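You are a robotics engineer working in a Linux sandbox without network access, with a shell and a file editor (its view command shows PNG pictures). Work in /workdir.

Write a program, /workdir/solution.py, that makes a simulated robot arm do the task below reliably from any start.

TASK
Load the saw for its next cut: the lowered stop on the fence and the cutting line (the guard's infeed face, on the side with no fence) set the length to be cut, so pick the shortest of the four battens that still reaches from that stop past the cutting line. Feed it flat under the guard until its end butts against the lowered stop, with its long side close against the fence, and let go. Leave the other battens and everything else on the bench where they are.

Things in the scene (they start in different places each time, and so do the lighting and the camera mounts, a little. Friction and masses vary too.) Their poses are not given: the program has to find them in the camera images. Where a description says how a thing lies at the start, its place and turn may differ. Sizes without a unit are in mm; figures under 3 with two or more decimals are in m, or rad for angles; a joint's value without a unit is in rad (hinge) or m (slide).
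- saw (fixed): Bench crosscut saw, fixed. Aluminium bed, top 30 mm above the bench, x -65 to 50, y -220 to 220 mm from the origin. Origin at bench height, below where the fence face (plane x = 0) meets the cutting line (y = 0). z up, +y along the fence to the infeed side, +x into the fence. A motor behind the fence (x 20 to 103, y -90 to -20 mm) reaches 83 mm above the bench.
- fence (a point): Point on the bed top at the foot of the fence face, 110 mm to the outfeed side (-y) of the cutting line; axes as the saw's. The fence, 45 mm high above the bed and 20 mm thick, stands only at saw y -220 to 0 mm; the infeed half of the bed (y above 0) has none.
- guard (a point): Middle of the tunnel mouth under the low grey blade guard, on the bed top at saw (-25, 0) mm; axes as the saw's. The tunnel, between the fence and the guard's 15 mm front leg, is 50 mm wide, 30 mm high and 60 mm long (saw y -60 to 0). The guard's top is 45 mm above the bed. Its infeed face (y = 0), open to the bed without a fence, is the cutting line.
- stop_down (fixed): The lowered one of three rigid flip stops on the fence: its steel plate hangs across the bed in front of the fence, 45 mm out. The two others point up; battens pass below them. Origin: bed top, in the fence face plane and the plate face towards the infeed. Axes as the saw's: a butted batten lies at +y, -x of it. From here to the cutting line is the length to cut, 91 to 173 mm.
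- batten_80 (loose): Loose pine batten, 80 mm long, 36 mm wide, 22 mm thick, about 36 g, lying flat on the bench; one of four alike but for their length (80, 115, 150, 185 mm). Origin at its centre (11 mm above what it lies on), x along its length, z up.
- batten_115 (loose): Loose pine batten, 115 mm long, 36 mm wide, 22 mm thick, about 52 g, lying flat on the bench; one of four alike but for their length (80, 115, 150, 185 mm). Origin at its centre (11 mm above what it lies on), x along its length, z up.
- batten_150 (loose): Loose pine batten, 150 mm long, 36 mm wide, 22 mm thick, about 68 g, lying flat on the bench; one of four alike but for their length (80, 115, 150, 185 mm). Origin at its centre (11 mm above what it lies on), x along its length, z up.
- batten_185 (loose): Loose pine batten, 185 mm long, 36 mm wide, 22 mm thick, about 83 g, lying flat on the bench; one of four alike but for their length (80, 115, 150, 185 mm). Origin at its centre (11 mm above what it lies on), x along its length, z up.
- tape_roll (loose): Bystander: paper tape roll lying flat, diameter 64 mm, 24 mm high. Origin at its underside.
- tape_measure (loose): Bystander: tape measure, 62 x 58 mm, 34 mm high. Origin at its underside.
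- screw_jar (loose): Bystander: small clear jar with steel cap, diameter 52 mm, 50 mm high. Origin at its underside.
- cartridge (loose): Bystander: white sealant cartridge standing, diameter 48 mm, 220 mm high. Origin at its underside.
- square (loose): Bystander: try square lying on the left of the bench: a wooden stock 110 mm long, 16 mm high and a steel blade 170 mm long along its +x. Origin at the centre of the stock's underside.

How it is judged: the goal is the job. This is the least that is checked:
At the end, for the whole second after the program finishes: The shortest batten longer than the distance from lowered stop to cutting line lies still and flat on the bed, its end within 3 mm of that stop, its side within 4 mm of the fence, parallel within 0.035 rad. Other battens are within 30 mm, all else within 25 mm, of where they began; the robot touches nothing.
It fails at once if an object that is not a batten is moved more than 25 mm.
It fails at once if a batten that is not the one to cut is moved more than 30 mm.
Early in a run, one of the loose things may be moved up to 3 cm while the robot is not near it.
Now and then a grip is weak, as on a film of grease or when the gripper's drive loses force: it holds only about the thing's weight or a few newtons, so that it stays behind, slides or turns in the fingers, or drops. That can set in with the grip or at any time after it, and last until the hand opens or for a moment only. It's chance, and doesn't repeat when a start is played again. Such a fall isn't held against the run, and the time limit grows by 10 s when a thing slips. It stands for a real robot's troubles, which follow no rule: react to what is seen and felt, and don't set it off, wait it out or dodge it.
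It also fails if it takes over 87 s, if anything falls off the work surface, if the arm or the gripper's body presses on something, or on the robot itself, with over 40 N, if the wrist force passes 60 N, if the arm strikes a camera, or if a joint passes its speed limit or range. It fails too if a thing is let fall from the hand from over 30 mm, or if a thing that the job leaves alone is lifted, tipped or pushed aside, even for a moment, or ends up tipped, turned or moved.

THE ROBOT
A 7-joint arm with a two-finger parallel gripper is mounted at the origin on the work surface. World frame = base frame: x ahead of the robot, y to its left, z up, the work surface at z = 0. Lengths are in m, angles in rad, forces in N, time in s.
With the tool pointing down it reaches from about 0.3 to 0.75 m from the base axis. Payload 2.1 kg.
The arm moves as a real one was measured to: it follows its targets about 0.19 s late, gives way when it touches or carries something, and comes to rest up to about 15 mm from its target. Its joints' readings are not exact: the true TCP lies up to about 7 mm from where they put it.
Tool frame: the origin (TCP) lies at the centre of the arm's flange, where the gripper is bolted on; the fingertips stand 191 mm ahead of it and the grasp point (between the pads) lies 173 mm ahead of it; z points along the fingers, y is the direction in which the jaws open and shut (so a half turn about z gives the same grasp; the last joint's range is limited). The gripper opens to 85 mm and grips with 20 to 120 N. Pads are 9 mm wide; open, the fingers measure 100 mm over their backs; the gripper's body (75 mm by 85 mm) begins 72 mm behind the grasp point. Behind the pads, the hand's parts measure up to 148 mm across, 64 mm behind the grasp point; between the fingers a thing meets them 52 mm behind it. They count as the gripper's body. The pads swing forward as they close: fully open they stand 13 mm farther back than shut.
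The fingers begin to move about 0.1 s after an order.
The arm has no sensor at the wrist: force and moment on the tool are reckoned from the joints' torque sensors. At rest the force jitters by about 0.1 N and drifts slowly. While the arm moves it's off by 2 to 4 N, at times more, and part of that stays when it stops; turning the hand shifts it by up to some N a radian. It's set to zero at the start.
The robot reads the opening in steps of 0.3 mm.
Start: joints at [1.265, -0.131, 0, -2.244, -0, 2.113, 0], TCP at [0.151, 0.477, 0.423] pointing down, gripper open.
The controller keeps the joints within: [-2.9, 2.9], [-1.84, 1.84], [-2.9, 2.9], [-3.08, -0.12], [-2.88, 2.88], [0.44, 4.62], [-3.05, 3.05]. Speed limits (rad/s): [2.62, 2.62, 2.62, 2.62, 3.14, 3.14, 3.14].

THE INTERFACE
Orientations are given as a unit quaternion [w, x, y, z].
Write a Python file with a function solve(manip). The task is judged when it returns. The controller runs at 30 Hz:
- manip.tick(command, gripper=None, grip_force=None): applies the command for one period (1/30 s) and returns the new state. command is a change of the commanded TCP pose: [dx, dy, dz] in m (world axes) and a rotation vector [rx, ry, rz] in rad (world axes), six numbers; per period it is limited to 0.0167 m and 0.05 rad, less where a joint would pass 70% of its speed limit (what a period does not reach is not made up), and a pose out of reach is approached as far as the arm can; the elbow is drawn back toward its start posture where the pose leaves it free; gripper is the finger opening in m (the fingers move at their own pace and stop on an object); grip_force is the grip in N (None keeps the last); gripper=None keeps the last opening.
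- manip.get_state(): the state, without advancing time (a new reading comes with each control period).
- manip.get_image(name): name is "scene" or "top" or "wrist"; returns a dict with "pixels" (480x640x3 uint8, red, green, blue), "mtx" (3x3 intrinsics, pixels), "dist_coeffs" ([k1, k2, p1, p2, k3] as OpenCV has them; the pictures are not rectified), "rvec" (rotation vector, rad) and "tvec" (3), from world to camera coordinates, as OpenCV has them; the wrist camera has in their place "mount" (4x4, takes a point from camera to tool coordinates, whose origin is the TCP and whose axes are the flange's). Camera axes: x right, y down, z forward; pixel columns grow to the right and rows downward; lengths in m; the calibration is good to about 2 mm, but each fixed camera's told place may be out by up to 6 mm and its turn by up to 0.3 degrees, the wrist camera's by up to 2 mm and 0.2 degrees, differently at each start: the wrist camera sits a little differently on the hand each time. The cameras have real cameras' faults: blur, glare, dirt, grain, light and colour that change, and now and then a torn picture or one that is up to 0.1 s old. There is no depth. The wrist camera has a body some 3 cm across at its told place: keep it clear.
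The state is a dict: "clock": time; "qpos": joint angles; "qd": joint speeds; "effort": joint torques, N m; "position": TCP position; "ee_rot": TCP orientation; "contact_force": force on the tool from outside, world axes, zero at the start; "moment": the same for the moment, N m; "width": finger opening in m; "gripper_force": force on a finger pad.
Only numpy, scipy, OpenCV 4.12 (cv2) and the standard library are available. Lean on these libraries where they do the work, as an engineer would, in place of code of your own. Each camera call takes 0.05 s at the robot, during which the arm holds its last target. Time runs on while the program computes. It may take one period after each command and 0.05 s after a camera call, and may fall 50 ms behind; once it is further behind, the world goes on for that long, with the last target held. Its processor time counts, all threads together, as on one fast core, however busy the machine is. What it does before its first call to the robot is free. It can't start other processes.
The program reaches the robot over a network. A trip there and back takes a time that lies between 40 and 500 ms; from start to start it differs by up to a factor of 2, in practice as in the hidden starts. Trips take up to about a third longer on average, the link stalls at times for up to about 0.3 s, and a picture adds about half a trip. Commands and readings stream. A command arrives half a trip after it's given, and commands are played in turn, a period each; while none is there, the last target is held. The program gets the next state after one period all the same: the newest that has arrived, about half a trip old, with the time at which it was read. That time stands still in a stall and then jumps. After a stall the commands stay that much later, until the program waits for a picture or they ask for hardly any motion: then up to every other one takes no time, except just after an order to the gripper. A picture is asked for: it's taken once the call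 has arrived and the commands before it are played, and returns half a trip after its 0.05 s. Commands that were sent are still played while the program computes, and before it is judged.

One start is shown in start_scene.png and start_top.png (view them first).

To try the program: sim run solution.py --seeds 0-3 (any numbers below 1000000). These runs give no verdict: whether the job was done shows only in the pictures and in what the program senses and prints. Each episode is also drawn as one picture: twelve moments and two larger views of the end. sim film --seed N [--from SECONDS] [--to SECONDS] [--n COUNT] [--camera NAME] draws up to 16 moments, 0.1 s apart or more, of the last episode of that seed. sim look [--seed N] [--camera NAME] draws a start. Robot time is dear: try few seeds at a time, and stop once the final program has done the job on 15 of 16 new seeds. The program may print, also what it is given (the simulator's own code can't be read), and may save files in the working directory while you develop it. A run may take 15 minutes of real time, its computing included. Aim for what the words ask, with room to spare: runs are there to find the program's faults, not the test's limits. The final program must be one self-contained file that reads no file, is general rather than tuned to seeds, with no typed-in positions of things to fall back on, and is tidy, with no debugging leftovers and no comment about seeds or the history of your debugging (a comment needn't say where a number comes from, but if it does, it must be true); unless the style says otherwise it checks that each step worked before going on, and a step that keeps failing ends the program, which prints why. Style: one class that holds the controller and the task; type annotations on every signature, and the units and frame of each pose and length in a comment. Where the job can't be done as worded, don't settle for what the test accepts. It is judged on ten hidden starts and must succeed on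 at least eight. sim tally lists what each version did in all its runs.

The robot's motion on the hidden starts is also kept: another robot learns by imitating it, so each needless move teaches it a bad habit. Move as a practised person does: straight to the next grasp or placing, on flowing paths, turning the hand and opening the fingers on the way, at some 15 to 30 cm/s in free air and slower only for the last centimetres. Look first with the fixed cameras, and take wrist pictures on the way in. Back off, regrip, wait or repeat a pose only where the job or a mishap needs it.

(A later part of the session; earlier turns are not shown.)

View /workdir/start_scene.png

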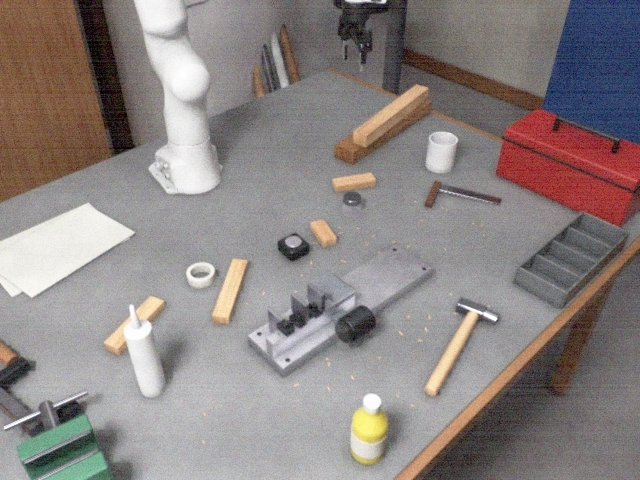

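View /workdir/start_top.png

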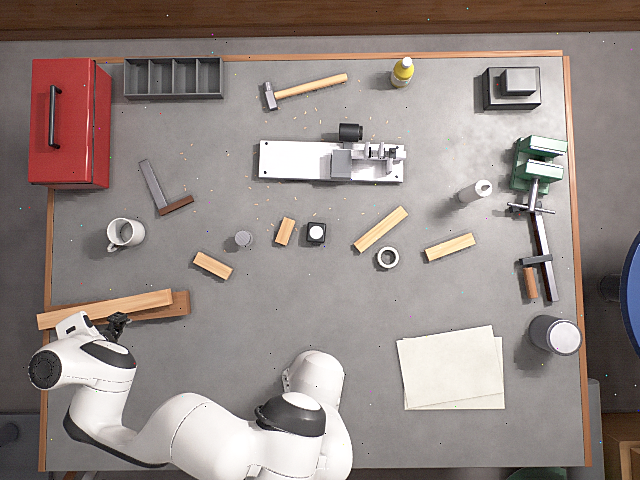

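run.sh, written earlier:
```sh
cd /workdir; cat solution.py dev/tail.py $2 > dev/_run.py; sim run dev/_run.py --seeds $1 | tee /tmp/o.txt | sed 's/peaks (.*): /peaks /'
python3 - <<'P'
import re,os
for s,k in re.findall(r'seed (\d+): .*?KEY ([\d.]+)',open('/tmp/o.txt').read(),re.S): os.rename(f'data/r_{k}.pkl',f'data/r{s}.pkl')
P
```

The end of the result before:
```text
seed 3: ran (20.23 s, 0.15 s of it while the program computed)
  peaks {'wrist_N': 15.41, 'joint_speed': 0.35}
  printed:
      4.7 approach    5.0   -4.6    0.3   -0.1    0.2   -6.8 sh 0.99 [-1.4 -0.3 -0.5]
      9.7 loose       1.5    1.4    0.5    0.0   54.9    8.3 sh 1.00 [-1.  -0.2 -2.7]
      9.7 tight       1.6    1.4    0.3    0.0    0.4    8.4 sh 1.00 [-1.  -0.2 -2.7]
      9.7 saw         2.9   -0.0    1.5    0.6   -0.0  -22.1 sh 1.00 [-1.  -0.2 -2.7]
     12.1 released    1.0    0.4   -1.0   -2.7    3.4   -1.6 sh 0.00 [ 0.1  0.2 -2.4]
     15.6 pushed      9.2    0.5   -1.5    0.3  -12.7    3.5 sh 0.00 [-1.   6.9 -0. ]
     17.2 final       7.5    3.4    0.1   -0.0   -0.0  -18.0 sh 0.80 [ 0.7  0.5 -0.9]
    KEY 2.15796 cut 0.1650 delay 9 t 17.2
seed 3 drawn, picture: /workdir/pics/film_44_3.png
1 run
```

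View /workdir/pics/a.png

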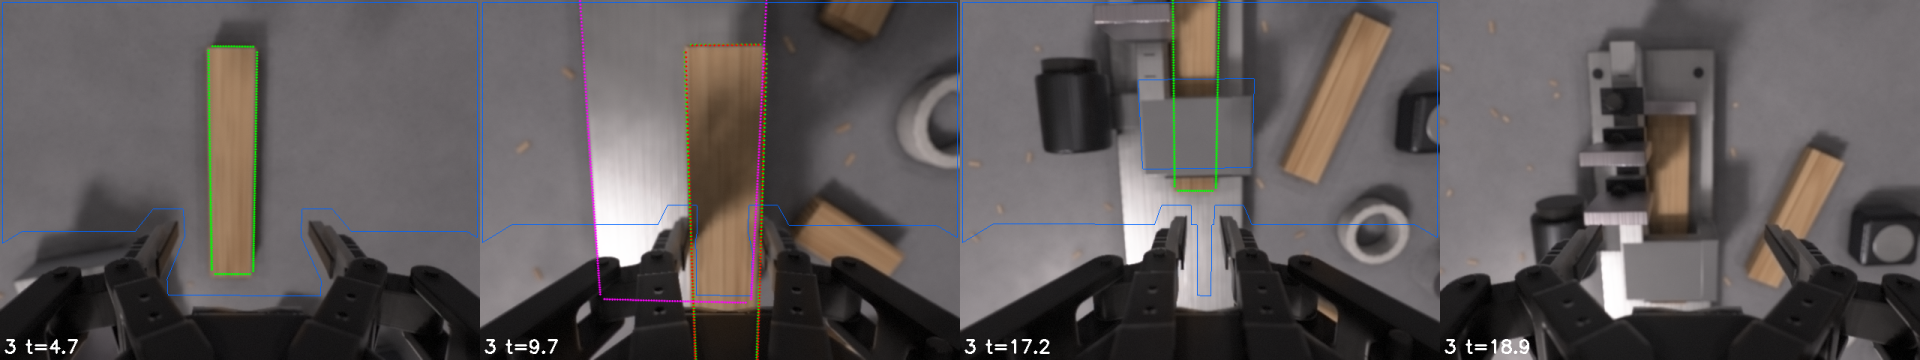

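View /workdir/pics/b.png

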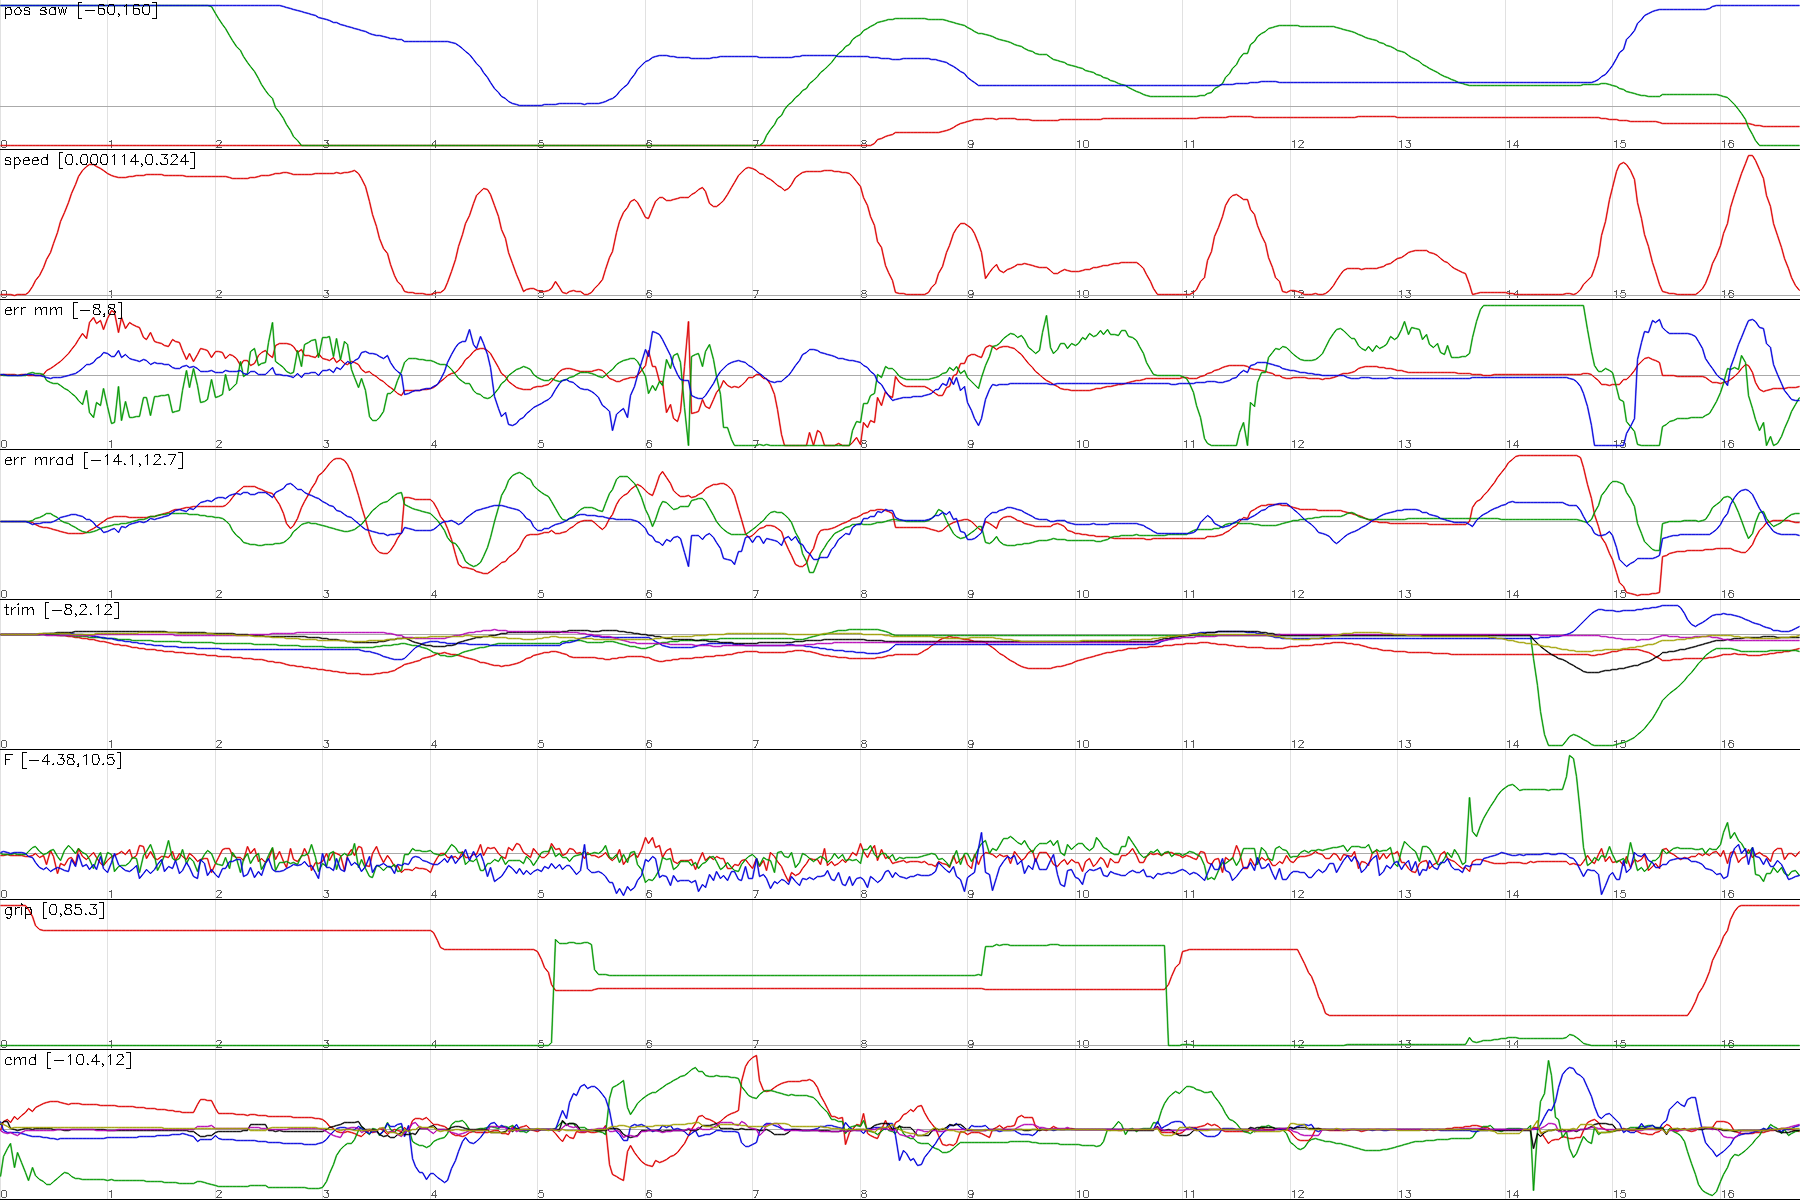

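```bash
cd /workdir; cat > dev/big.py <<'E'
import sys;sys.path.insert(0,'.')
from k import *
o=[]
for a in sys.argv[1:]:
    s,k=a.split(':');d=pickle.load(open(f'data/r{s}.pkl','rb'));k=int(k)
    a=cv2.resize(d['ims'][k][1]['pixels'][...,::-1],None,fx=1.5,fy=1.5,interpolation=cv2.INTER_CUBIC)
    for c,(i,px,cl,*_) in enumerate([x for x in d['notes'] if x[0]==k]):
        for p in px[::5]: cv2.circle(a,tuple(np.rint((p*1.5+.25)*8).astype(int)),6,[(0,255,0),(0,0,255),(255,0,255)][c%3],-1,cv2.LINE_AA,3)
    o.append(a)
o+=[o[0]*0]*(len(o)%2)
cv2.imwrite('pics/a.png',np.vstack([np.hstack(o[i:i+2]) for i in range(0,len(o),2)]))
E
python3 dev/big.py 3:2 3:3 3:4 3:5; python3 -c "
import pickle;from solution import *
d=pickle.load(open('data/r3.pkl','rb'))
for n in d['notes']:print(coordinates(n[3]).round(4),coordinates(n[4]).round(4))"
```

View /workdir/pics/a.png

```text
[ 4.3050e-01 -3.1320e-01  1.1300e-02  1.3873e+00  2.0000e-04 -1.0000e-04] [ 0.4313 -0.3097  0.011   1.3854  0.      0.    ]
[5.3040e-01 1.0200e-01 8.2200e-02 1.6011e+00 5.5900e-02 9.0000e-04] [5.3180e-01 1.0050e-01 8.1700e-02 1.5927e+00 1.1000e-03 7.0000e-04]
[5.3030e-01 1.0210e-01 8.2000e-02 1.6011e+00 1.5000e-03 7.0000e-04] [5.3180e-01 1.0050e-01 8.1700e-02 1.5927e+00 1.1000e-03 7.0000e-04]
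[ 0.5728 -0.0384  0.0015 -0.0008 -0.      0.0006] [ 0.5699 -0.0384  0.      0.0213  0.      0.    ]
[ 5.5140e-01 -1.0340e-01  4.2500e-02  1.5521e+00 -6.0000e-04 -0.0000e+00] [ 5.548e-01 -1.109e-01  4.240e-02  1.570e+00 -6.000e-04 -0.000e+00]
```

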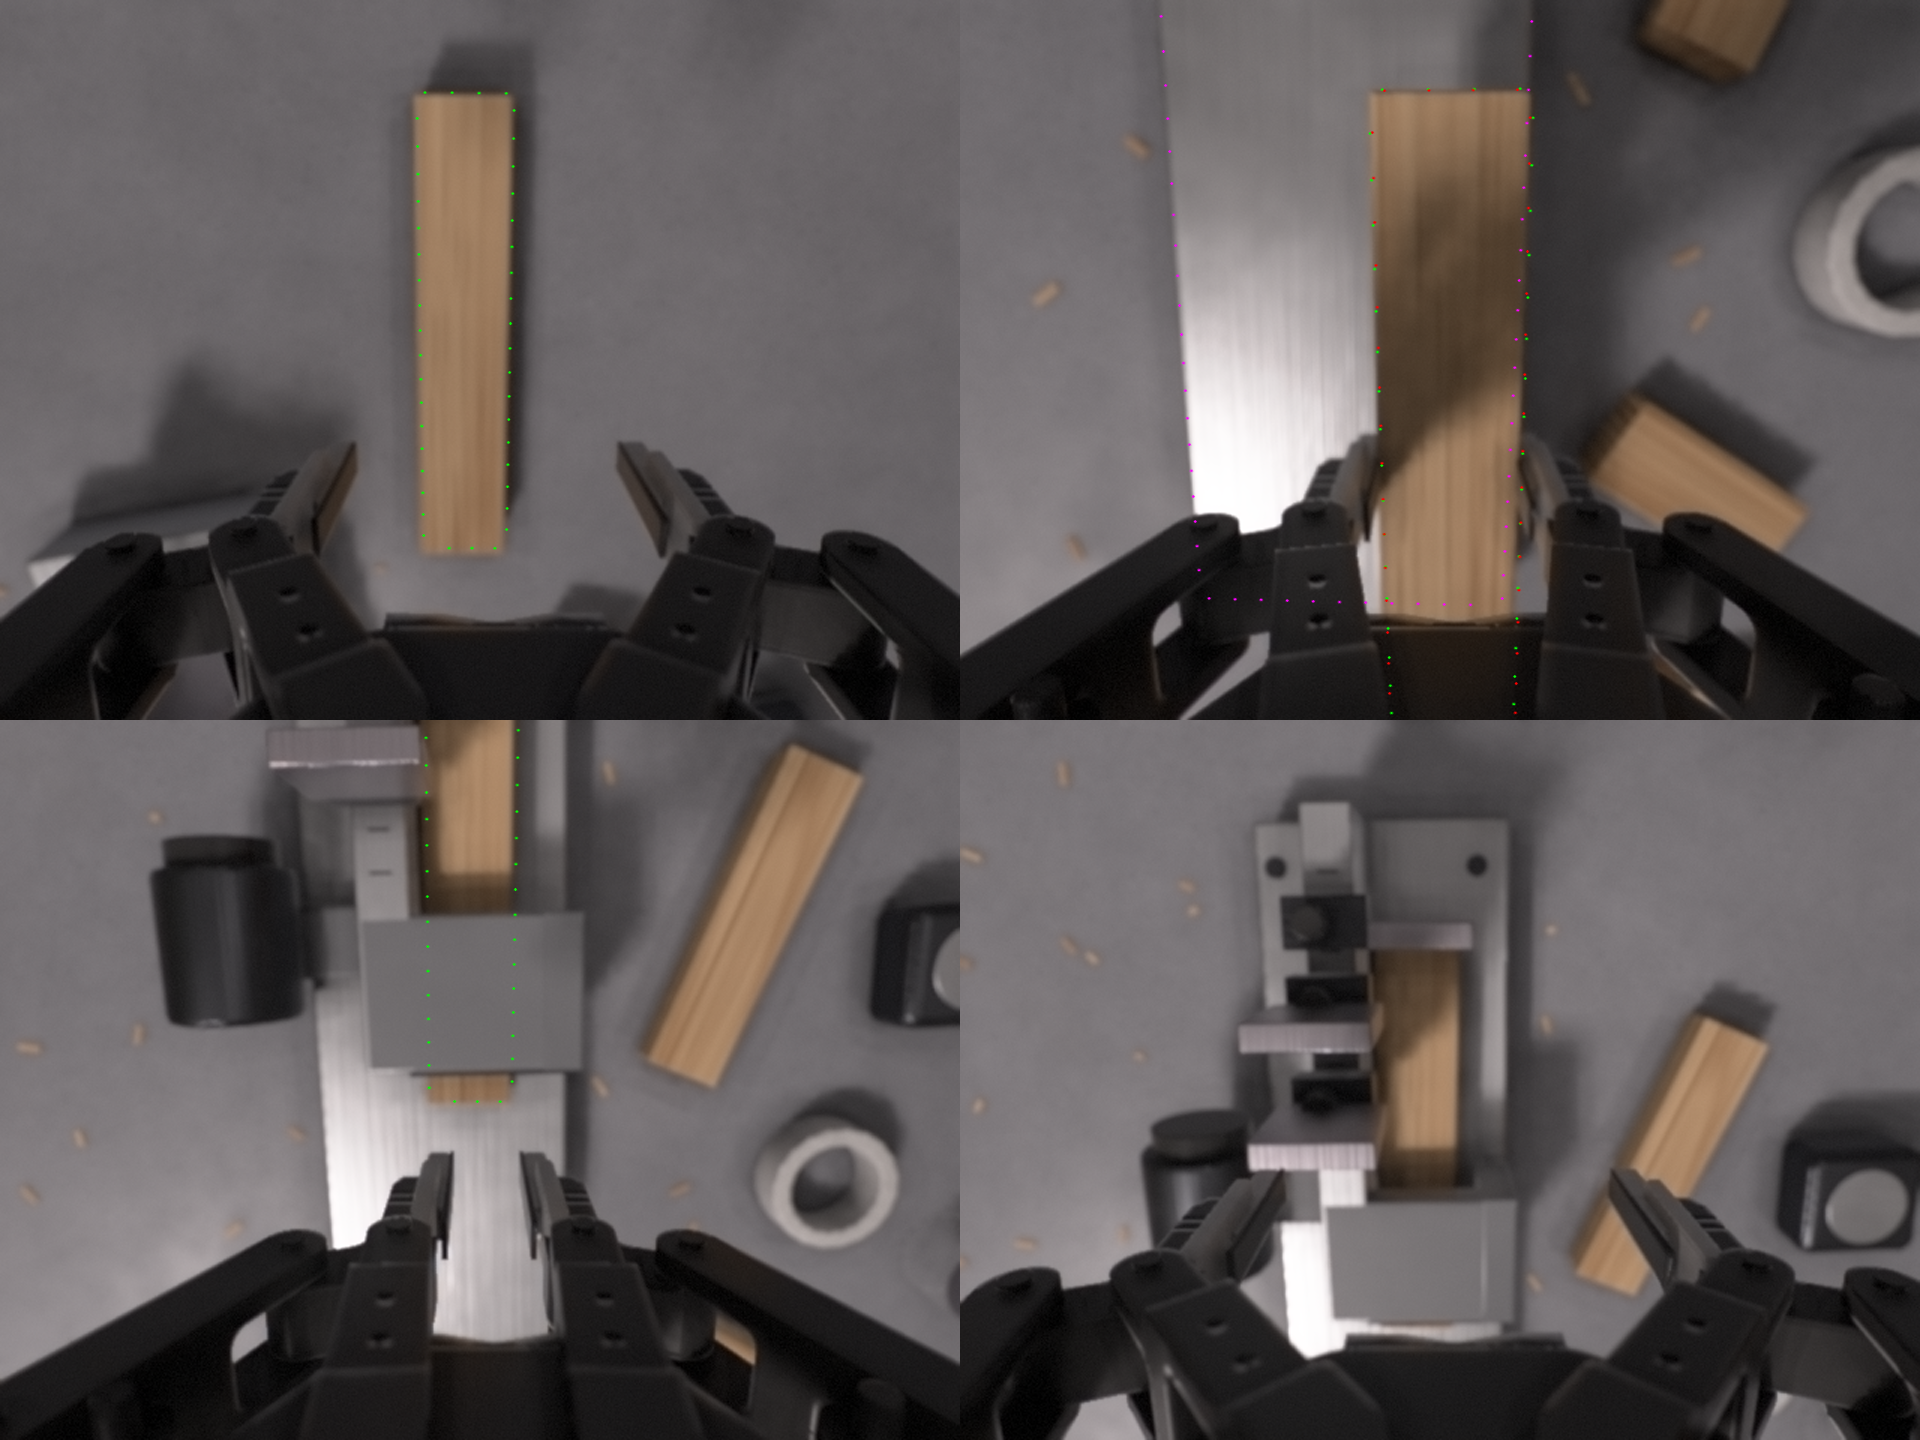

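```bash
cd /workdir; cat > dev/cal.py <<'E'
INSPECT=False
def _run(j):
    j.survey()
    for k,y in enumerate((-.24,-.2,-.16,-.12,-.08)):
        for x in (-.13,-.075,-.02,.035,.09)[::1-2*(k%2)]:
            j.move([(j.saw@pose(x+.015*(k%2),y,.165,np.pi/2),.3)]);j.hold(4);j.wrist_view()
_J.run=_run
E
bash dev/run.sh 4-5 dev/cal.py; cp data/r4.pkl data/c4.pkl; cp data/r5.pkl data/c5.pkl
cat > dev/c1.py <<'E'
import sys;sys.path.insert(0,'.')
from k import *
from solution import *
from scipy.optimize import least_squares
out=[];ALL=[]
for s in (4,5):
    d=pickle.load(open(f'data/c{s}.pkl','rb'));ims=[x for x in d['ims'] if x[0]=='wrist'];obs=[];print(ims[0][1]['mount'][:3].ravel(),ims[0][1]['dist_coeffs'])
    TT=[kinematics(st['qpos'])[0]@im['mount'] for _,im,st in ims]
    for k,(_,im,st) in enumerate(ims):
        v=make_view(im,TT[k])
        for ch,z,th in((blurred(v['grey'],8)-blurred(v['grey'],4),.0305,.15),(blurred(v['warmth'],2.5)-blurred(v['warmth'],6),.001,.04)):
            for r,c in np.argwhere((ch==ndimage.maximum_filter(ch,15))&(ch>th)):
                if not(8<r<335 and 8<c<632):continue
                u=np.array([c+.5*(ch[r,c-1]-ch[r,c+1])/(ch[r,c-1]-2*ch[r,c]+ch[r,c+1]),r+.5*(ch[r-1,c]-ch[r+1,c])/(ch[r-1,c]-2*ch[r,c]+ch[r+1,c])])
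                n=TT[k][:3,:3]@np.r_[cv2.undistortPoints(u[None,None],v['mtx'],v['dist'])[0,0],1];P=TT[k][:3,3]+n*(z-TT[k][2,3])/n[2]
                if z>.01 and np.linalg.norm(transform(d['saw'],BOLTS)-P,axis=1).min()>.02:continue
                if z<.01 and (blurred(v['warmth'],10)[r,c]>.1 or v['grey'][r,c]<4.2):continue
                obs.append((k,u,P))
    from scipy.cluster.hierarchy import fclusterdata
    P=np.array([o[2] for o in obs]);lab=fclusterdata(P,.004,'distance');good=[l for l in set(lab) if (lab==l).sum()>=5]
    X0=np.array([P[lab==l].mean(0) for l in good]);ob=[(o[0],o[1],good.index(l)) for o,l in zip(obs,lab) if l in good]
    K=np.array([o[0] for o in ob]);U=np.array([o[1] for o in ob]);I=np.array([o[2] for o in ob])
    def res(p):
        X=X0+np.c_[p[7:].reshape(-1,2),np.full(len(X0),p[6])];r=np.zeros_like(U)
        for k in set(K): r[K==k]=U[K==k]-project(dict(v,camera=TT[k]@displaced(np.eye(4),p[:6])),X[I[K==k]])
        return np.r_[r.ravel(),p[:3]/.0005,p[3:6]/.0005]
    r=least_squares(res,np.zeros(7+2*len(X0)),loss='soft_l1',x_scale=.001);print(len(X0),len(U),r.x[:7],r.fun.std())
    a=np.full((720,960,3),255,'u1')
    for u,e in zip(U,r.fun[:-6].reshape(-1,2)):cv2.arrowedLine(a,tuple((u*1.5).astype(int)),tuple((u*1.5+e*15).astype(int)),(0,0,0),1,cv2.LINE_AA)
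    a[:,-1]=0;out.append(a);ALL.append((TT,X0,K,U,I,v['mtx'],v['dist']))
cv2.imwrite('pics/a.png',np.hstack(out));pickle.dump(ALL,open('data/cal.pkl','wb'))
E
python3 dev/c1.py
```

View /workdir/pics/a.png

```text
seed 4: stopped at 29.17 s: the force at the wrist passed 60 N (29.17 s, 0.12 s of it while the program computed)
  peaks {'wrist_N': 60.29, 'joint_speed': 0.49}
seed 5: ran (38.71 s, 0.17 s of it while the program computed)
  peaks {'wrist_N': 1.61, 'joint_speed': 0.41}
  printed:
    KEY 2.20331 cut 0.1255 delay 9 t 37.2
seed 4 drawn, picture: /workdir/pics/film_46_4.png
seed 5 drawn, picture: /workdir/pics/film_46_5.png
2 run
[-0.0011  0.9719  0.2355 -0.0654 -1.     -0.001  -0.0006  0.0019 -0.0003 -0.2355  0.9719  0.0194] [-0.0654  0.06    0.      0.      0.    ]
19 300 [ 0.     -0.      0.     -0.0001  0.0048 -0.016   0.0023] 1.7218801748507955
cp: cannot stat 'data/r5.pkl': No such file or directory
Traceback (most recent call last):
  File "/workdir/dev/c1.py", line 7, in <module>
    d=pickle.load(open(f'data/c{s}.pkl','rb'));ims=[x for x in d['ims'] if x[0]=='wrist'];obs=[];print(ims[0][1]['mount'][:3].ravel(),ims[0][1]['dist_coeffs'])
                  ~~~~^^^^^^^^^^^^^^^^^^^^^^^
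FileNotFoundError: [Errno 2] No such file or directory: 'data/c5.pkl'
```

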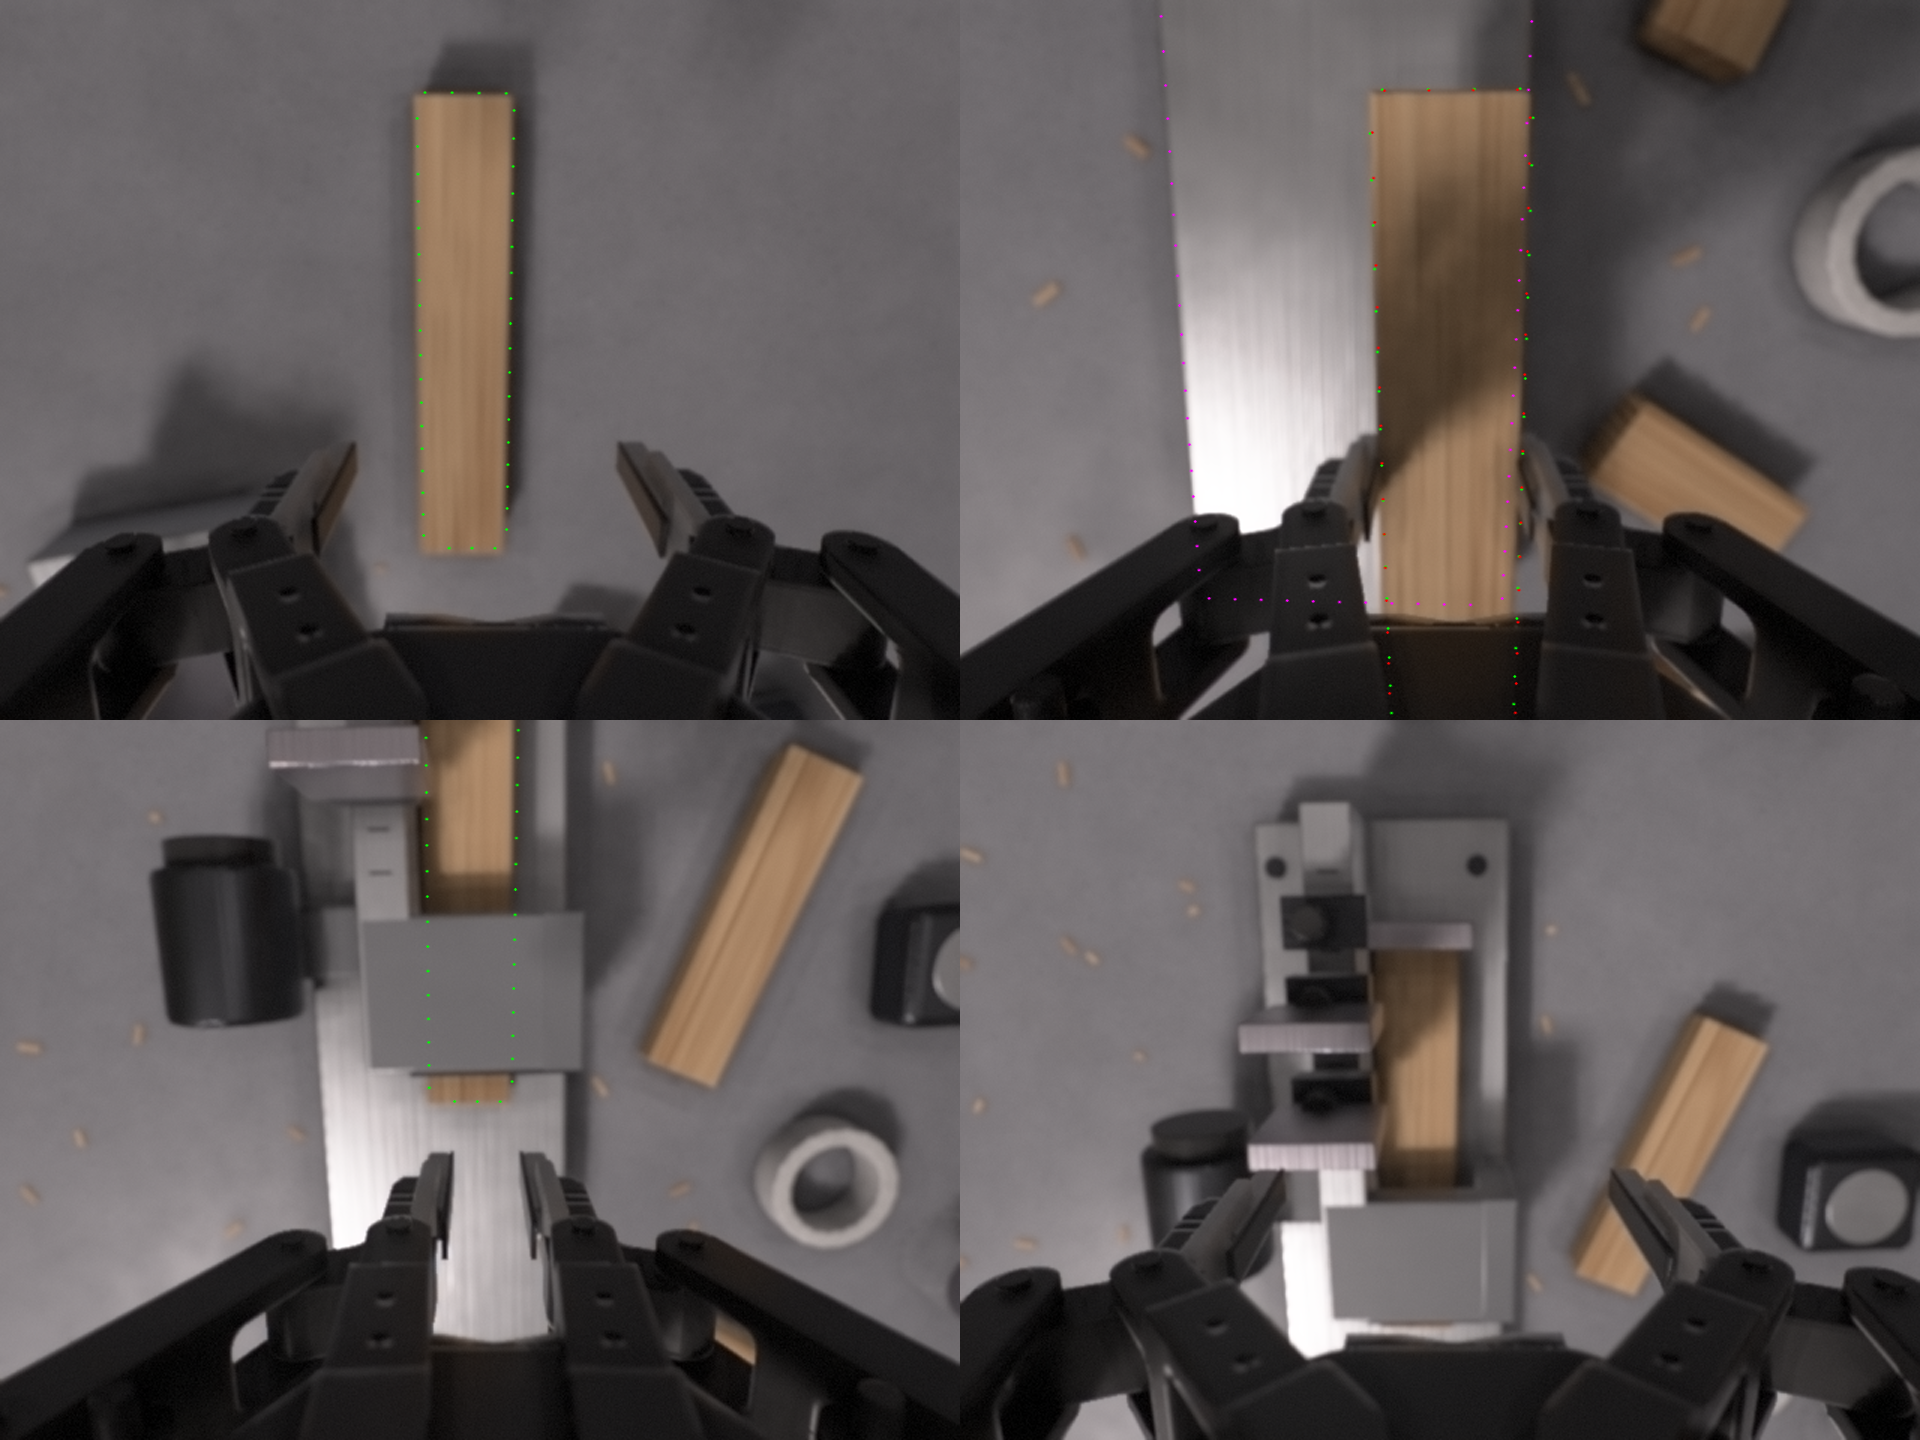

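```bash
cd /workdir; mv data/c4.pkl data/c5.pkl; rm data/r4.pkl; cp data/r3.pkl data/r3a.pkl; sed -i 's/: \.\*?KEY/: (?:(?!\\nseed ).)*?KEY/' dev/run.sh; bash dev/run.sh 3 dev/cal.py; mv data/r3.pkl data/c3.pkl; sed -i 's/in (4,5)/in (3,5)/' dev/c1.py; python3 dev/c1.py
```

View /workdir/pics/a.png

```text
seed 3: ran (38.33 s, 0.09 s of it while the program computed)
  peaks {'wrist_N': 1.51, 'joint_speed': 0.4}
  printed:
    KEY 2.15796 cut 0.1650 delay 9 t 36.9
seed 3 drawn, picture: /workdir/pics/film_47_3.png
1 run
[-0.0011  0.9719  0.2355 -0.0654 -1.     -0.001  -0.0006  0.0019 -0.0003 -0.2355  0.9719  0.0194] [-0.0654  0.06    0.      0.      0.    ]
14 245 [ 0.     -0.      0.      0.0001  0.007  -0.0143  0.0044] 2.133566100611073
[-0.0011  0.9719  0.2355 -0.0654 -1.     -0.001  -0.0006  0.0019 -0.0003 -0.2355  0.9719  0.0194] [-0.0654  0.06    0.      0.      0.    ]
19 300 [ 0.     -0.      0.     -0.0001  0.0048 -0.016   0.0023] 1.7218801748507955
```

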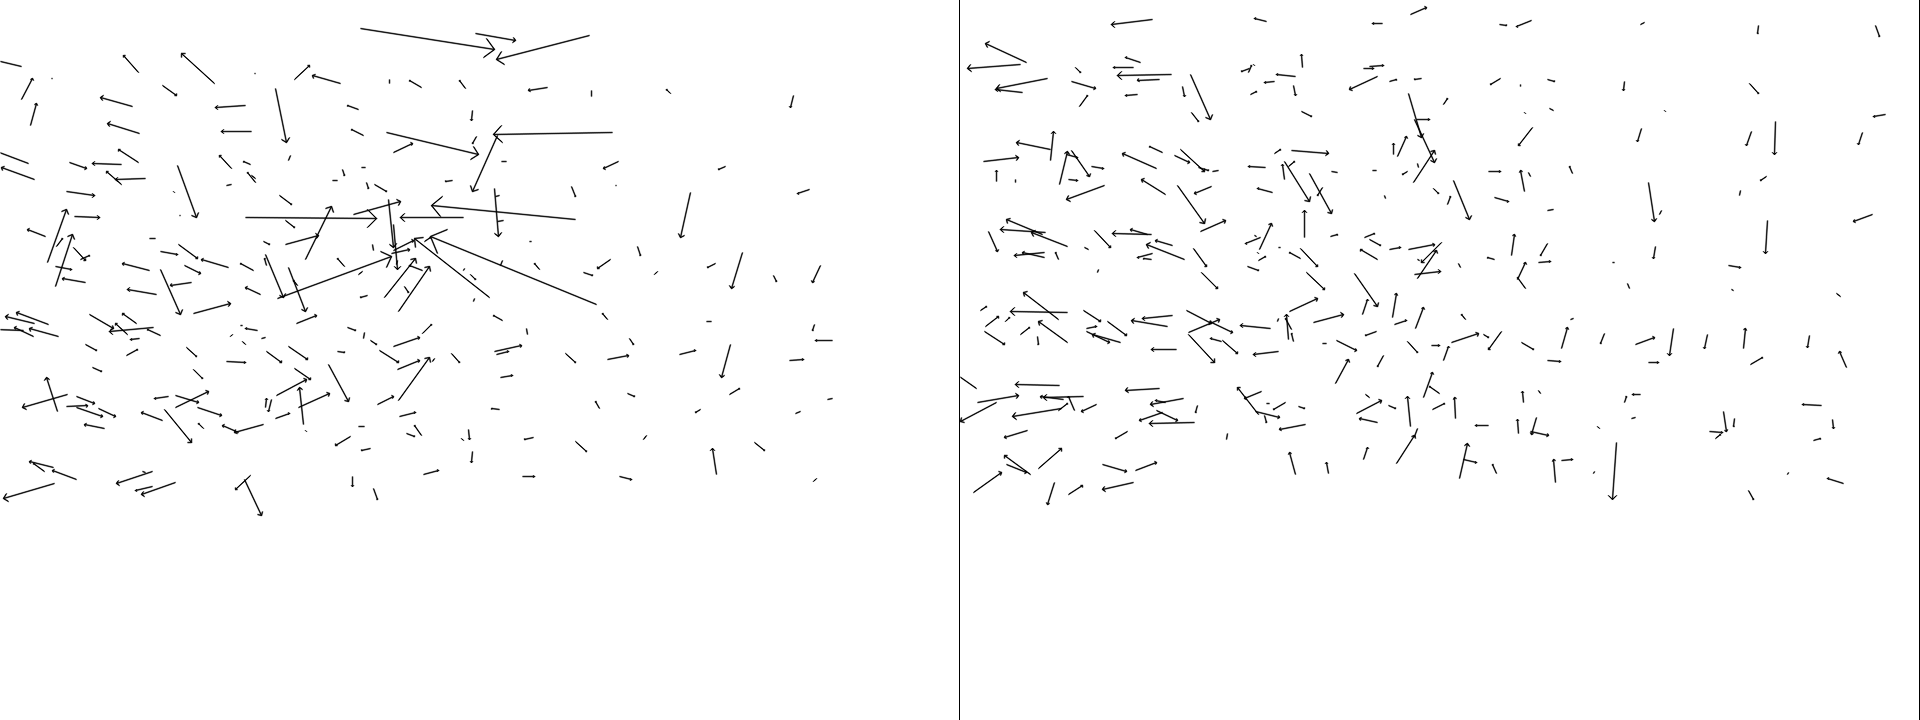

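```bash
cd /workdir; cat > dev/c2.py <<'E'
import sys;sys.path.insert(0,'.')
from k import *
from solution import *
ALL=pickle.load(open('data/cal.pkl','rb'));out=[]
C=np.array([[x,y] for x in range(0,641,80) for y in range(0,401,80)])
phi=lambda U:np.exp(-((U[:,None]-C)**2).sum(2)/2/70**2)
for TT,X0,K,U,I,mtx,dist in ALL:
    n=len(X0);v=dict(mtx=mtx,dist=dist)
    sc=np.r_[[.0015]*3,[.004]*3,.004,[.02,.02,.001]*n,([.001]*3+[.002]*3)*len(TT),[1.]*(2*len(C))]
    def res(p):
        g,z,X,c,w=np.split(p*sc,np.cumsum([6,1,3*n,6*len(TT)]));X=X0+X.reshape(-1,3)+[0,0,z[0]];r=U-phi(U)@w.reshape(-1,2)
        for k in set(K): r[K==k]-=project(dict(v,camera=TT[k]@displaced(np.eye(4),g+c[6*k:6*k+6])),X[I[K==k]])
        return r.ravel()
    p=0*sc;r0=res(p);J=np.array([(res(e*.01)-r0)*100 for e in np.eye(len(p))]).T
    for t in np.geomspace(8,.7,20):
        r=r0+J@p;w=np.repeat(1/(1+(r.reshape(-1,2)**2).sum(1)/t**2)**2,2)/.3**2;p=np.linalg.solve(J.T*w@J+np.eye(len(p)),-J.T*w@r0)
    g,z,X,c,w=np.split(p*sc,np.cumsum([6,1,3*n,6*len(TT)]));print('med',np.median(abs(r)),g,z);c=c.reshape(-1,6);print((c.T*1e3).round(1))
    X=X0+X.reshape(-1,3);print(X[X[:,2]>.02])
    a=np.full((560,960,3),255,'u1');G=np.array([[x,y] for x in range(20,640,30) for y in range(20,340,30)])
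    for u,e in zip(G,phi(G)@w.reshape(-1,2)):cv2.arrowedLine(a,tuple((u*1.5).astype(int)),tuple((u*1.5+e*15).astype(int)),(0,0,0),1,cv2.LINE_AA)
    for u,e in zip(U,r.reshape(-1,2)):cv2.line(a,tuple((u*1.5).astype(int)),tuple((u*1.5+e*15).astype(int)),(0,0,255),1,cv2.LINE_AA)
    a[:,-1]=0;out.append(a)
cv2.imwrite('pics/a.png',np.hstack(out))
E
python3 dev/c2.py
```

View /workdir/pics/a.png

```text
med 0.04685330109683866 [-0.0001 -0.0001  0.0005  0.0002  0.0041 -0.0103] [0.0035]
[[ 0.4  0.3  0.3  0.2  0.1 -0.5 -0.6 -0.2 -0.   0.2 -0.9  0.4  0.2  0.2 -0.2 -0.1  0.  -0.3  0.4  0.5 -0.7 -0.   0.4 -0.  -0.2]
 [ 1.1  0.2 -0.1 -0.1 -0.5 -0.   0.  -0.5 -0.4 -0.1  1.6 -0.  -0.  -0.2 -0.3  0.  -1.3 -0.   0.3  0.6  0.5 -0.2 -0.3  0.  -0.3]
 [ 0.1  0.8  1.7  0.9  1.1 -0.  -1.3 -1.2 -0.9 -0.7  0.4  0.9  0.4  0.2  0.1 -0.3 -1.5 -0.8 -0.9 -2.   0.1  1.4  0.9  0.5  0.2]
 [-1.5 -0.4  0.6  0.4  0.8  0.3 -0.4  0.6  0.3  0.1 -2.  -0.3 -0.5  0.3  0.4 -0.   1.8  0.6  0.  -0.2 -0.9 -0.3 -0.  -0.2  0.5]
 [ 0.7  1.6  2.7  0.9  0.1 -0.4 -1.3 -1.  -0.4 -0.6 -0.9  1.1  0.6  0.  -0.1  0.4 -1.5 -0.7 -0.8 -1.7 -0.1  1.1  0.9  0.4  0. ]
 [-0.5  0.2  1.3  0.5  0.1 -1.  -1.8  0.6  0.8  1.1 -1.5 -0.3 -0.1 -0.   0.1 -0.6  2.1  0.   0.2  0.8 -1.7 -0.6 -0.1 -1.  -0.9]]
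[[ 0.5277 -0.2343  0.0306]
 [ 0.6171 -0.2553  0.0305]
 [ 0.6177 -0.2323  0.0311]]
med 0.056880103533782644 [-0.0001 -0.0001  0.0002 -0.0005  0.0035 -0.0111] [0.0016]
[[ 0.3  0.5  0.4  0.4 -0.2  0.  -0.5 -0.3 -0.2  0.4 -0.5  0.4  0.3  0.  -0.4  0.1 -0.5 -0.1  0.3  0.4 -0.6  0.3 -0.1  0.  -0.4]
 [ 1.2  0.3 -0.2 -0.4 -0.5  0.4  0.  -0.6 -0.4  0.4  1.1  0.3 -0.  -0.3 -0.4 -0.  -1.2  0.1  0.4  1.2  0.5 -0.8 -0.4 -0.4 -0.3]
 [ 0.8  1.5  1.6  1.5  0.9  0.3 -1.  -1.3 -1.2 -1.  -0.1  1.1  0.7  0.2  0.3 -0.2 -1.6 -1.  -1.8 -2.6  0.   1.3  0.6  0.5  0.4]
 [-1.   0.1  0.1  0.7  1.  -0.4 -0.   0.3  0.3 -0.7 -1.5 -0.7  0.   0.1  0.3  0.2  1.5  0.  -0.7 -0.6 -0.5  0.1 -0.   0.5  0.8]
 [ 1.3  1.4  2.1  0.7  0.4  0.4 -1.7 -1.3 -0.9 -0.9 -0.6  0.6  0.1  0.3  0.1  0.5 -1.3 -0.9 -0.9 -1.7  0.2  1.5  0.9  0.1  0.3]
 [-0.1  1.2  0.9  1.   0.5 -1.3 -1.4  0.9  1.1  0.7 -1.  -0.2  0.1 -0.1 -0.5 -1.9  0.9  0.1 -0.1  0.  -1.6  0.1 -0.4 -0.7 -1.2]]
[[ 0.6491 -0.1839  0.0312]
 [ 0.5596 -0.1794  0.0308]]
```

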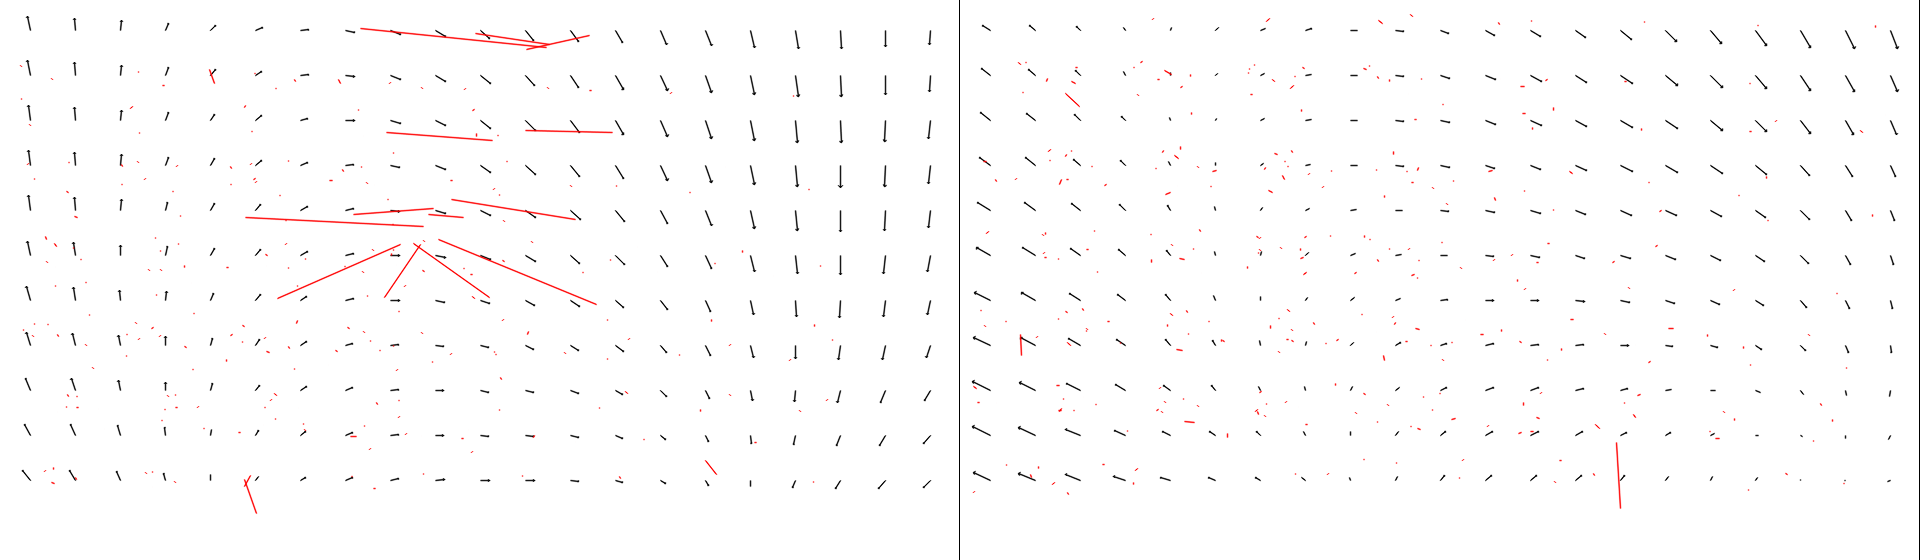

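```bash
cd /workdir; cat > dev/c3.py <<'E'
import sys;sys.path.insert(0,'.')
from k import *
from solution import *
ALL=pickle.load(open('data/cal.pkl','rb'))
for s,(TT,X0,K,U,I,mtx,dist) in zip((3,5),ALL):
  d=pickle.load(open(f'data/c{s}.pkl','rb'));ims=[x for x in d['ims'] if x[0]=='wrist']
  Q=np.array([x[2]['qpos'] for x in d['log']]);t=np.array([x[2]['clock'] for x in d['log']])
  for play,per in((.001,1),(.0003,.001),(.001,.001),(.002,.001),(.004,.001),(.008,.001),(.016,.001)):
    S=[]
    for _,im,st in ims:
        z=np.zeros(7)
        for dq in np.diff(np.vstack([Q[t<st['clock']],st['qpos']]),axis=0):z=np.clip(z+dq/play,-1,1)
        S.append(z)
    n=len(X0);v=dict(mtx=mtx,dist=dist)
    sc=np.r_[[.0012]*3,[.002]*3,[.005]*7,[.003]*7,[1e-4]*7,[.02,.02,.001]*n,np.array(([.001]*3+[.002]*3)*len(TT))*per]
    sp=lambda p:np.split(p*sc,np.cumsum([6,7,7,7,3*n]))
    def res(p):
        g,o,b,e,X,c=sp(p);X=X0+X.reshape(-1,3);r=U.copy()
        for k in set(K): r[K==k]-=project(dict(v,camera=kinematics(ims[k][2]['qpos']+o+b*S[k]+e*ims[k][2]['effort'])[0]@ims[k][1]['mount']@displaced(np.eye(4),g+c[6*k:6*k+6])),X[I[K==k]])
        return r.ravel()
    p=0*sc;r0=res(p);J=np.array([(res(e*.01)-r0)*100 if e@sc>1e-5 else 0*r0 for e in np.eye(len(p))]).T
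    for tt in np.geomspace(8,.7,20):
        r=res(p);w=np.repeat(1/(1+(r.reshape(-1,2)**2).sum(1)/tt**2)**2,2)/.3**2;p=np.linalg.solve(J.T*w@J+np.eye(len(p)),-J.T*w@(r-J@p))
    g,o,b,e,X,c=sp(p);print(s,play,per,'med %.3f'%np.median(abs(r)),(g*1e3).round(1),'off',(o*1e3).round(1),'back',(b*1e3).round(1),(e*1e5).round(0))
E
python3 dev/c3.py
```

```text
3 0.001 1 med 0.046 [-0.3 -0.1  0.5 -0.8 -0.  -1.4] off [ 1.4  1.5 -3.1 -5.5 -3.3 -0.7 -8.8] back [-0.3 -0.7 -0.2 -1.5 -0.3  0.1 -1.3] [-0. -3. -2. -3. -0. -0.  0.]
3 0.0003 0.001 med 0.288 [-0.2 -0.3  0.5 -2.2  0.2 -1.8] off [  1.6   3.6  -5.2  -3.4  -1.3   0.7 -11.6] back [-0.2 -0.3 -0.3 -0.2 -0.2  1.2 -1.4] [  6.  -0. -15. -11.  -8.   5.   1.]
3 0.001 0.001 med 0.296 [-0.2 -0.3  0.6 -1.9  0.2 -1.7] off [  1.5   3.3  -4.7  -5.2  -2.2   0.5 -10.8] back [-0.  -0.3 -0.4 -0.5 -0.4  0.9 -1.3] [ -5.   2. -11.  -5.  -5.   4.   1.]
3 0.002 0.001 med 0.272 [ 0.   0.  -0.6 -0.2 -1.  -1.6] off [ 2.8  5.3 -6.8 -5.7 -6.1  1.4 -8. ] back [-0.1 -0.2 -1.1 -1.6 -2.6 -0.8 -2.6] [-1.  9. -4. -7. -7.  5.  1.]
3 0.004 0.001 med 0.314 [-0.  -0.8  2.4 -2.2  1.5 -1.2] off [ 1.6  2.5 -3.5 -2.1 -3.1 -2.  -9.7] back [-0.  -0.1 -0.  -1.1  0.2 -0.1 -1.1] [ -5.  -0. -11.  -2.  -1.  -0.   1.]
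3 0.008 0.001 med 0.296 [ 0.  -0.8  2.6 -1.6  0.7 -1.4] off [ 1.6  1.9 -3.4 -3.2 -3.6 -1.2 -9.5] back [ 0.2  0.5 -0.3 -0.3 -0.1  0.6 -0.8] [ -7.   3. -10.  -4.  -4.  -0.   1.]
3 0.016 0.001 med 0.273 [ 0.1 -1.   3.4 -0.7  0.2 -1.5] off [ 1.2  0.1 -1.8 -3.5 -3.4 -2.3 -9.5] back [ 0.4  0.5 -0.6 -0.7 -0.  -0.  -0.7] [ 3.  6. -5. -6. -7.  4.  0.]
5 0.001 1 med 0.057 [-0.3  0.   0.  -1.1  0.2 -1.6] off [  0.9  -0.8  -2.7  -3.9  -1.3  -1.6 -10.4] back [-0.3 -0.5 -0.1 -1.9 -0.  -0.5 -1. ] [-1. -6. -2. -4. -1. -0. -0.]
5 0.0003 0.001 med 0.269 [ 0.  -0.1 -0.7 -1.4 -0.4 -1.4] off [ 3.3 -3.8 -7.1 -6.7 -5.5  7.  -7.8] back [ 0.1 -0.2 -0.3 -0.5 -0.1  0.8 -1.4] [ -8.   3.  10. -38.   2.  -3.  -0.]
5 0.001 0.001 med 0.254 [-0.  -0.1 -0.5 -1.4 -1.1 -1.7] off [ 2.8 -3.1 -6.2 -8.1 -4.7  2.1 -8.7] back [ 0.2 -0.3 -0.3 -0.9  0.2  0.2 -1. ] [-11.  -0.  15. -12.   6.  -5.  -0.]
5 0.002 0.001 med 0.236 [ 0.   0.2 -1.3 -1.5 -3.3 -2.3] off [ 2.1 -1.4 -5.  -9.3 -3.8 -1.7 -8.9] back [ 0.3 -0.5 -0.4 -1.4  0.7 -0.3 -0.4] [-14.  -1.  11.   0.   7.  -3.  -1.]
5 0.004 0.001 med 0.245 [ 0.  -0.  -1.  -2.4 -3.1 -2.3] off [ 1.9 -1.4 -4.7 -9.7 -3.1 -2.7 -9.3] back [ 0.4 -0.4 -0.3 -1.6  1.  -0.6 -0.1] [-14.  -3.   9.   8.   2.  -0.  -1.]
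5 0.008 0.001 med 0.267 [ 0.1  0.1 -1.1 -2.5 -3.5 -2.5] off [  3.2  -2.2  -8.8 -11.1  -3.   -2.2  -9.8] back [ 0.6  0.2 -0.4 -1.2  0.4 -0.3 -0.2] [-25.  -1.   6.   6.  10.  -0.   0.]
5 0.016 0.001 med 0.260 [ 0.1 -0.1  0.  -2.6 -3.6 -2.6] off [  4.   -4.7 -11.1 -12.2  -3.4  -2.  -10.1] back [ 0.9  1.1 -0.6 -0.3 -0.5  0.2 -0.1] [-33.   2.  -1.   5.  11.   1.   1.]
```

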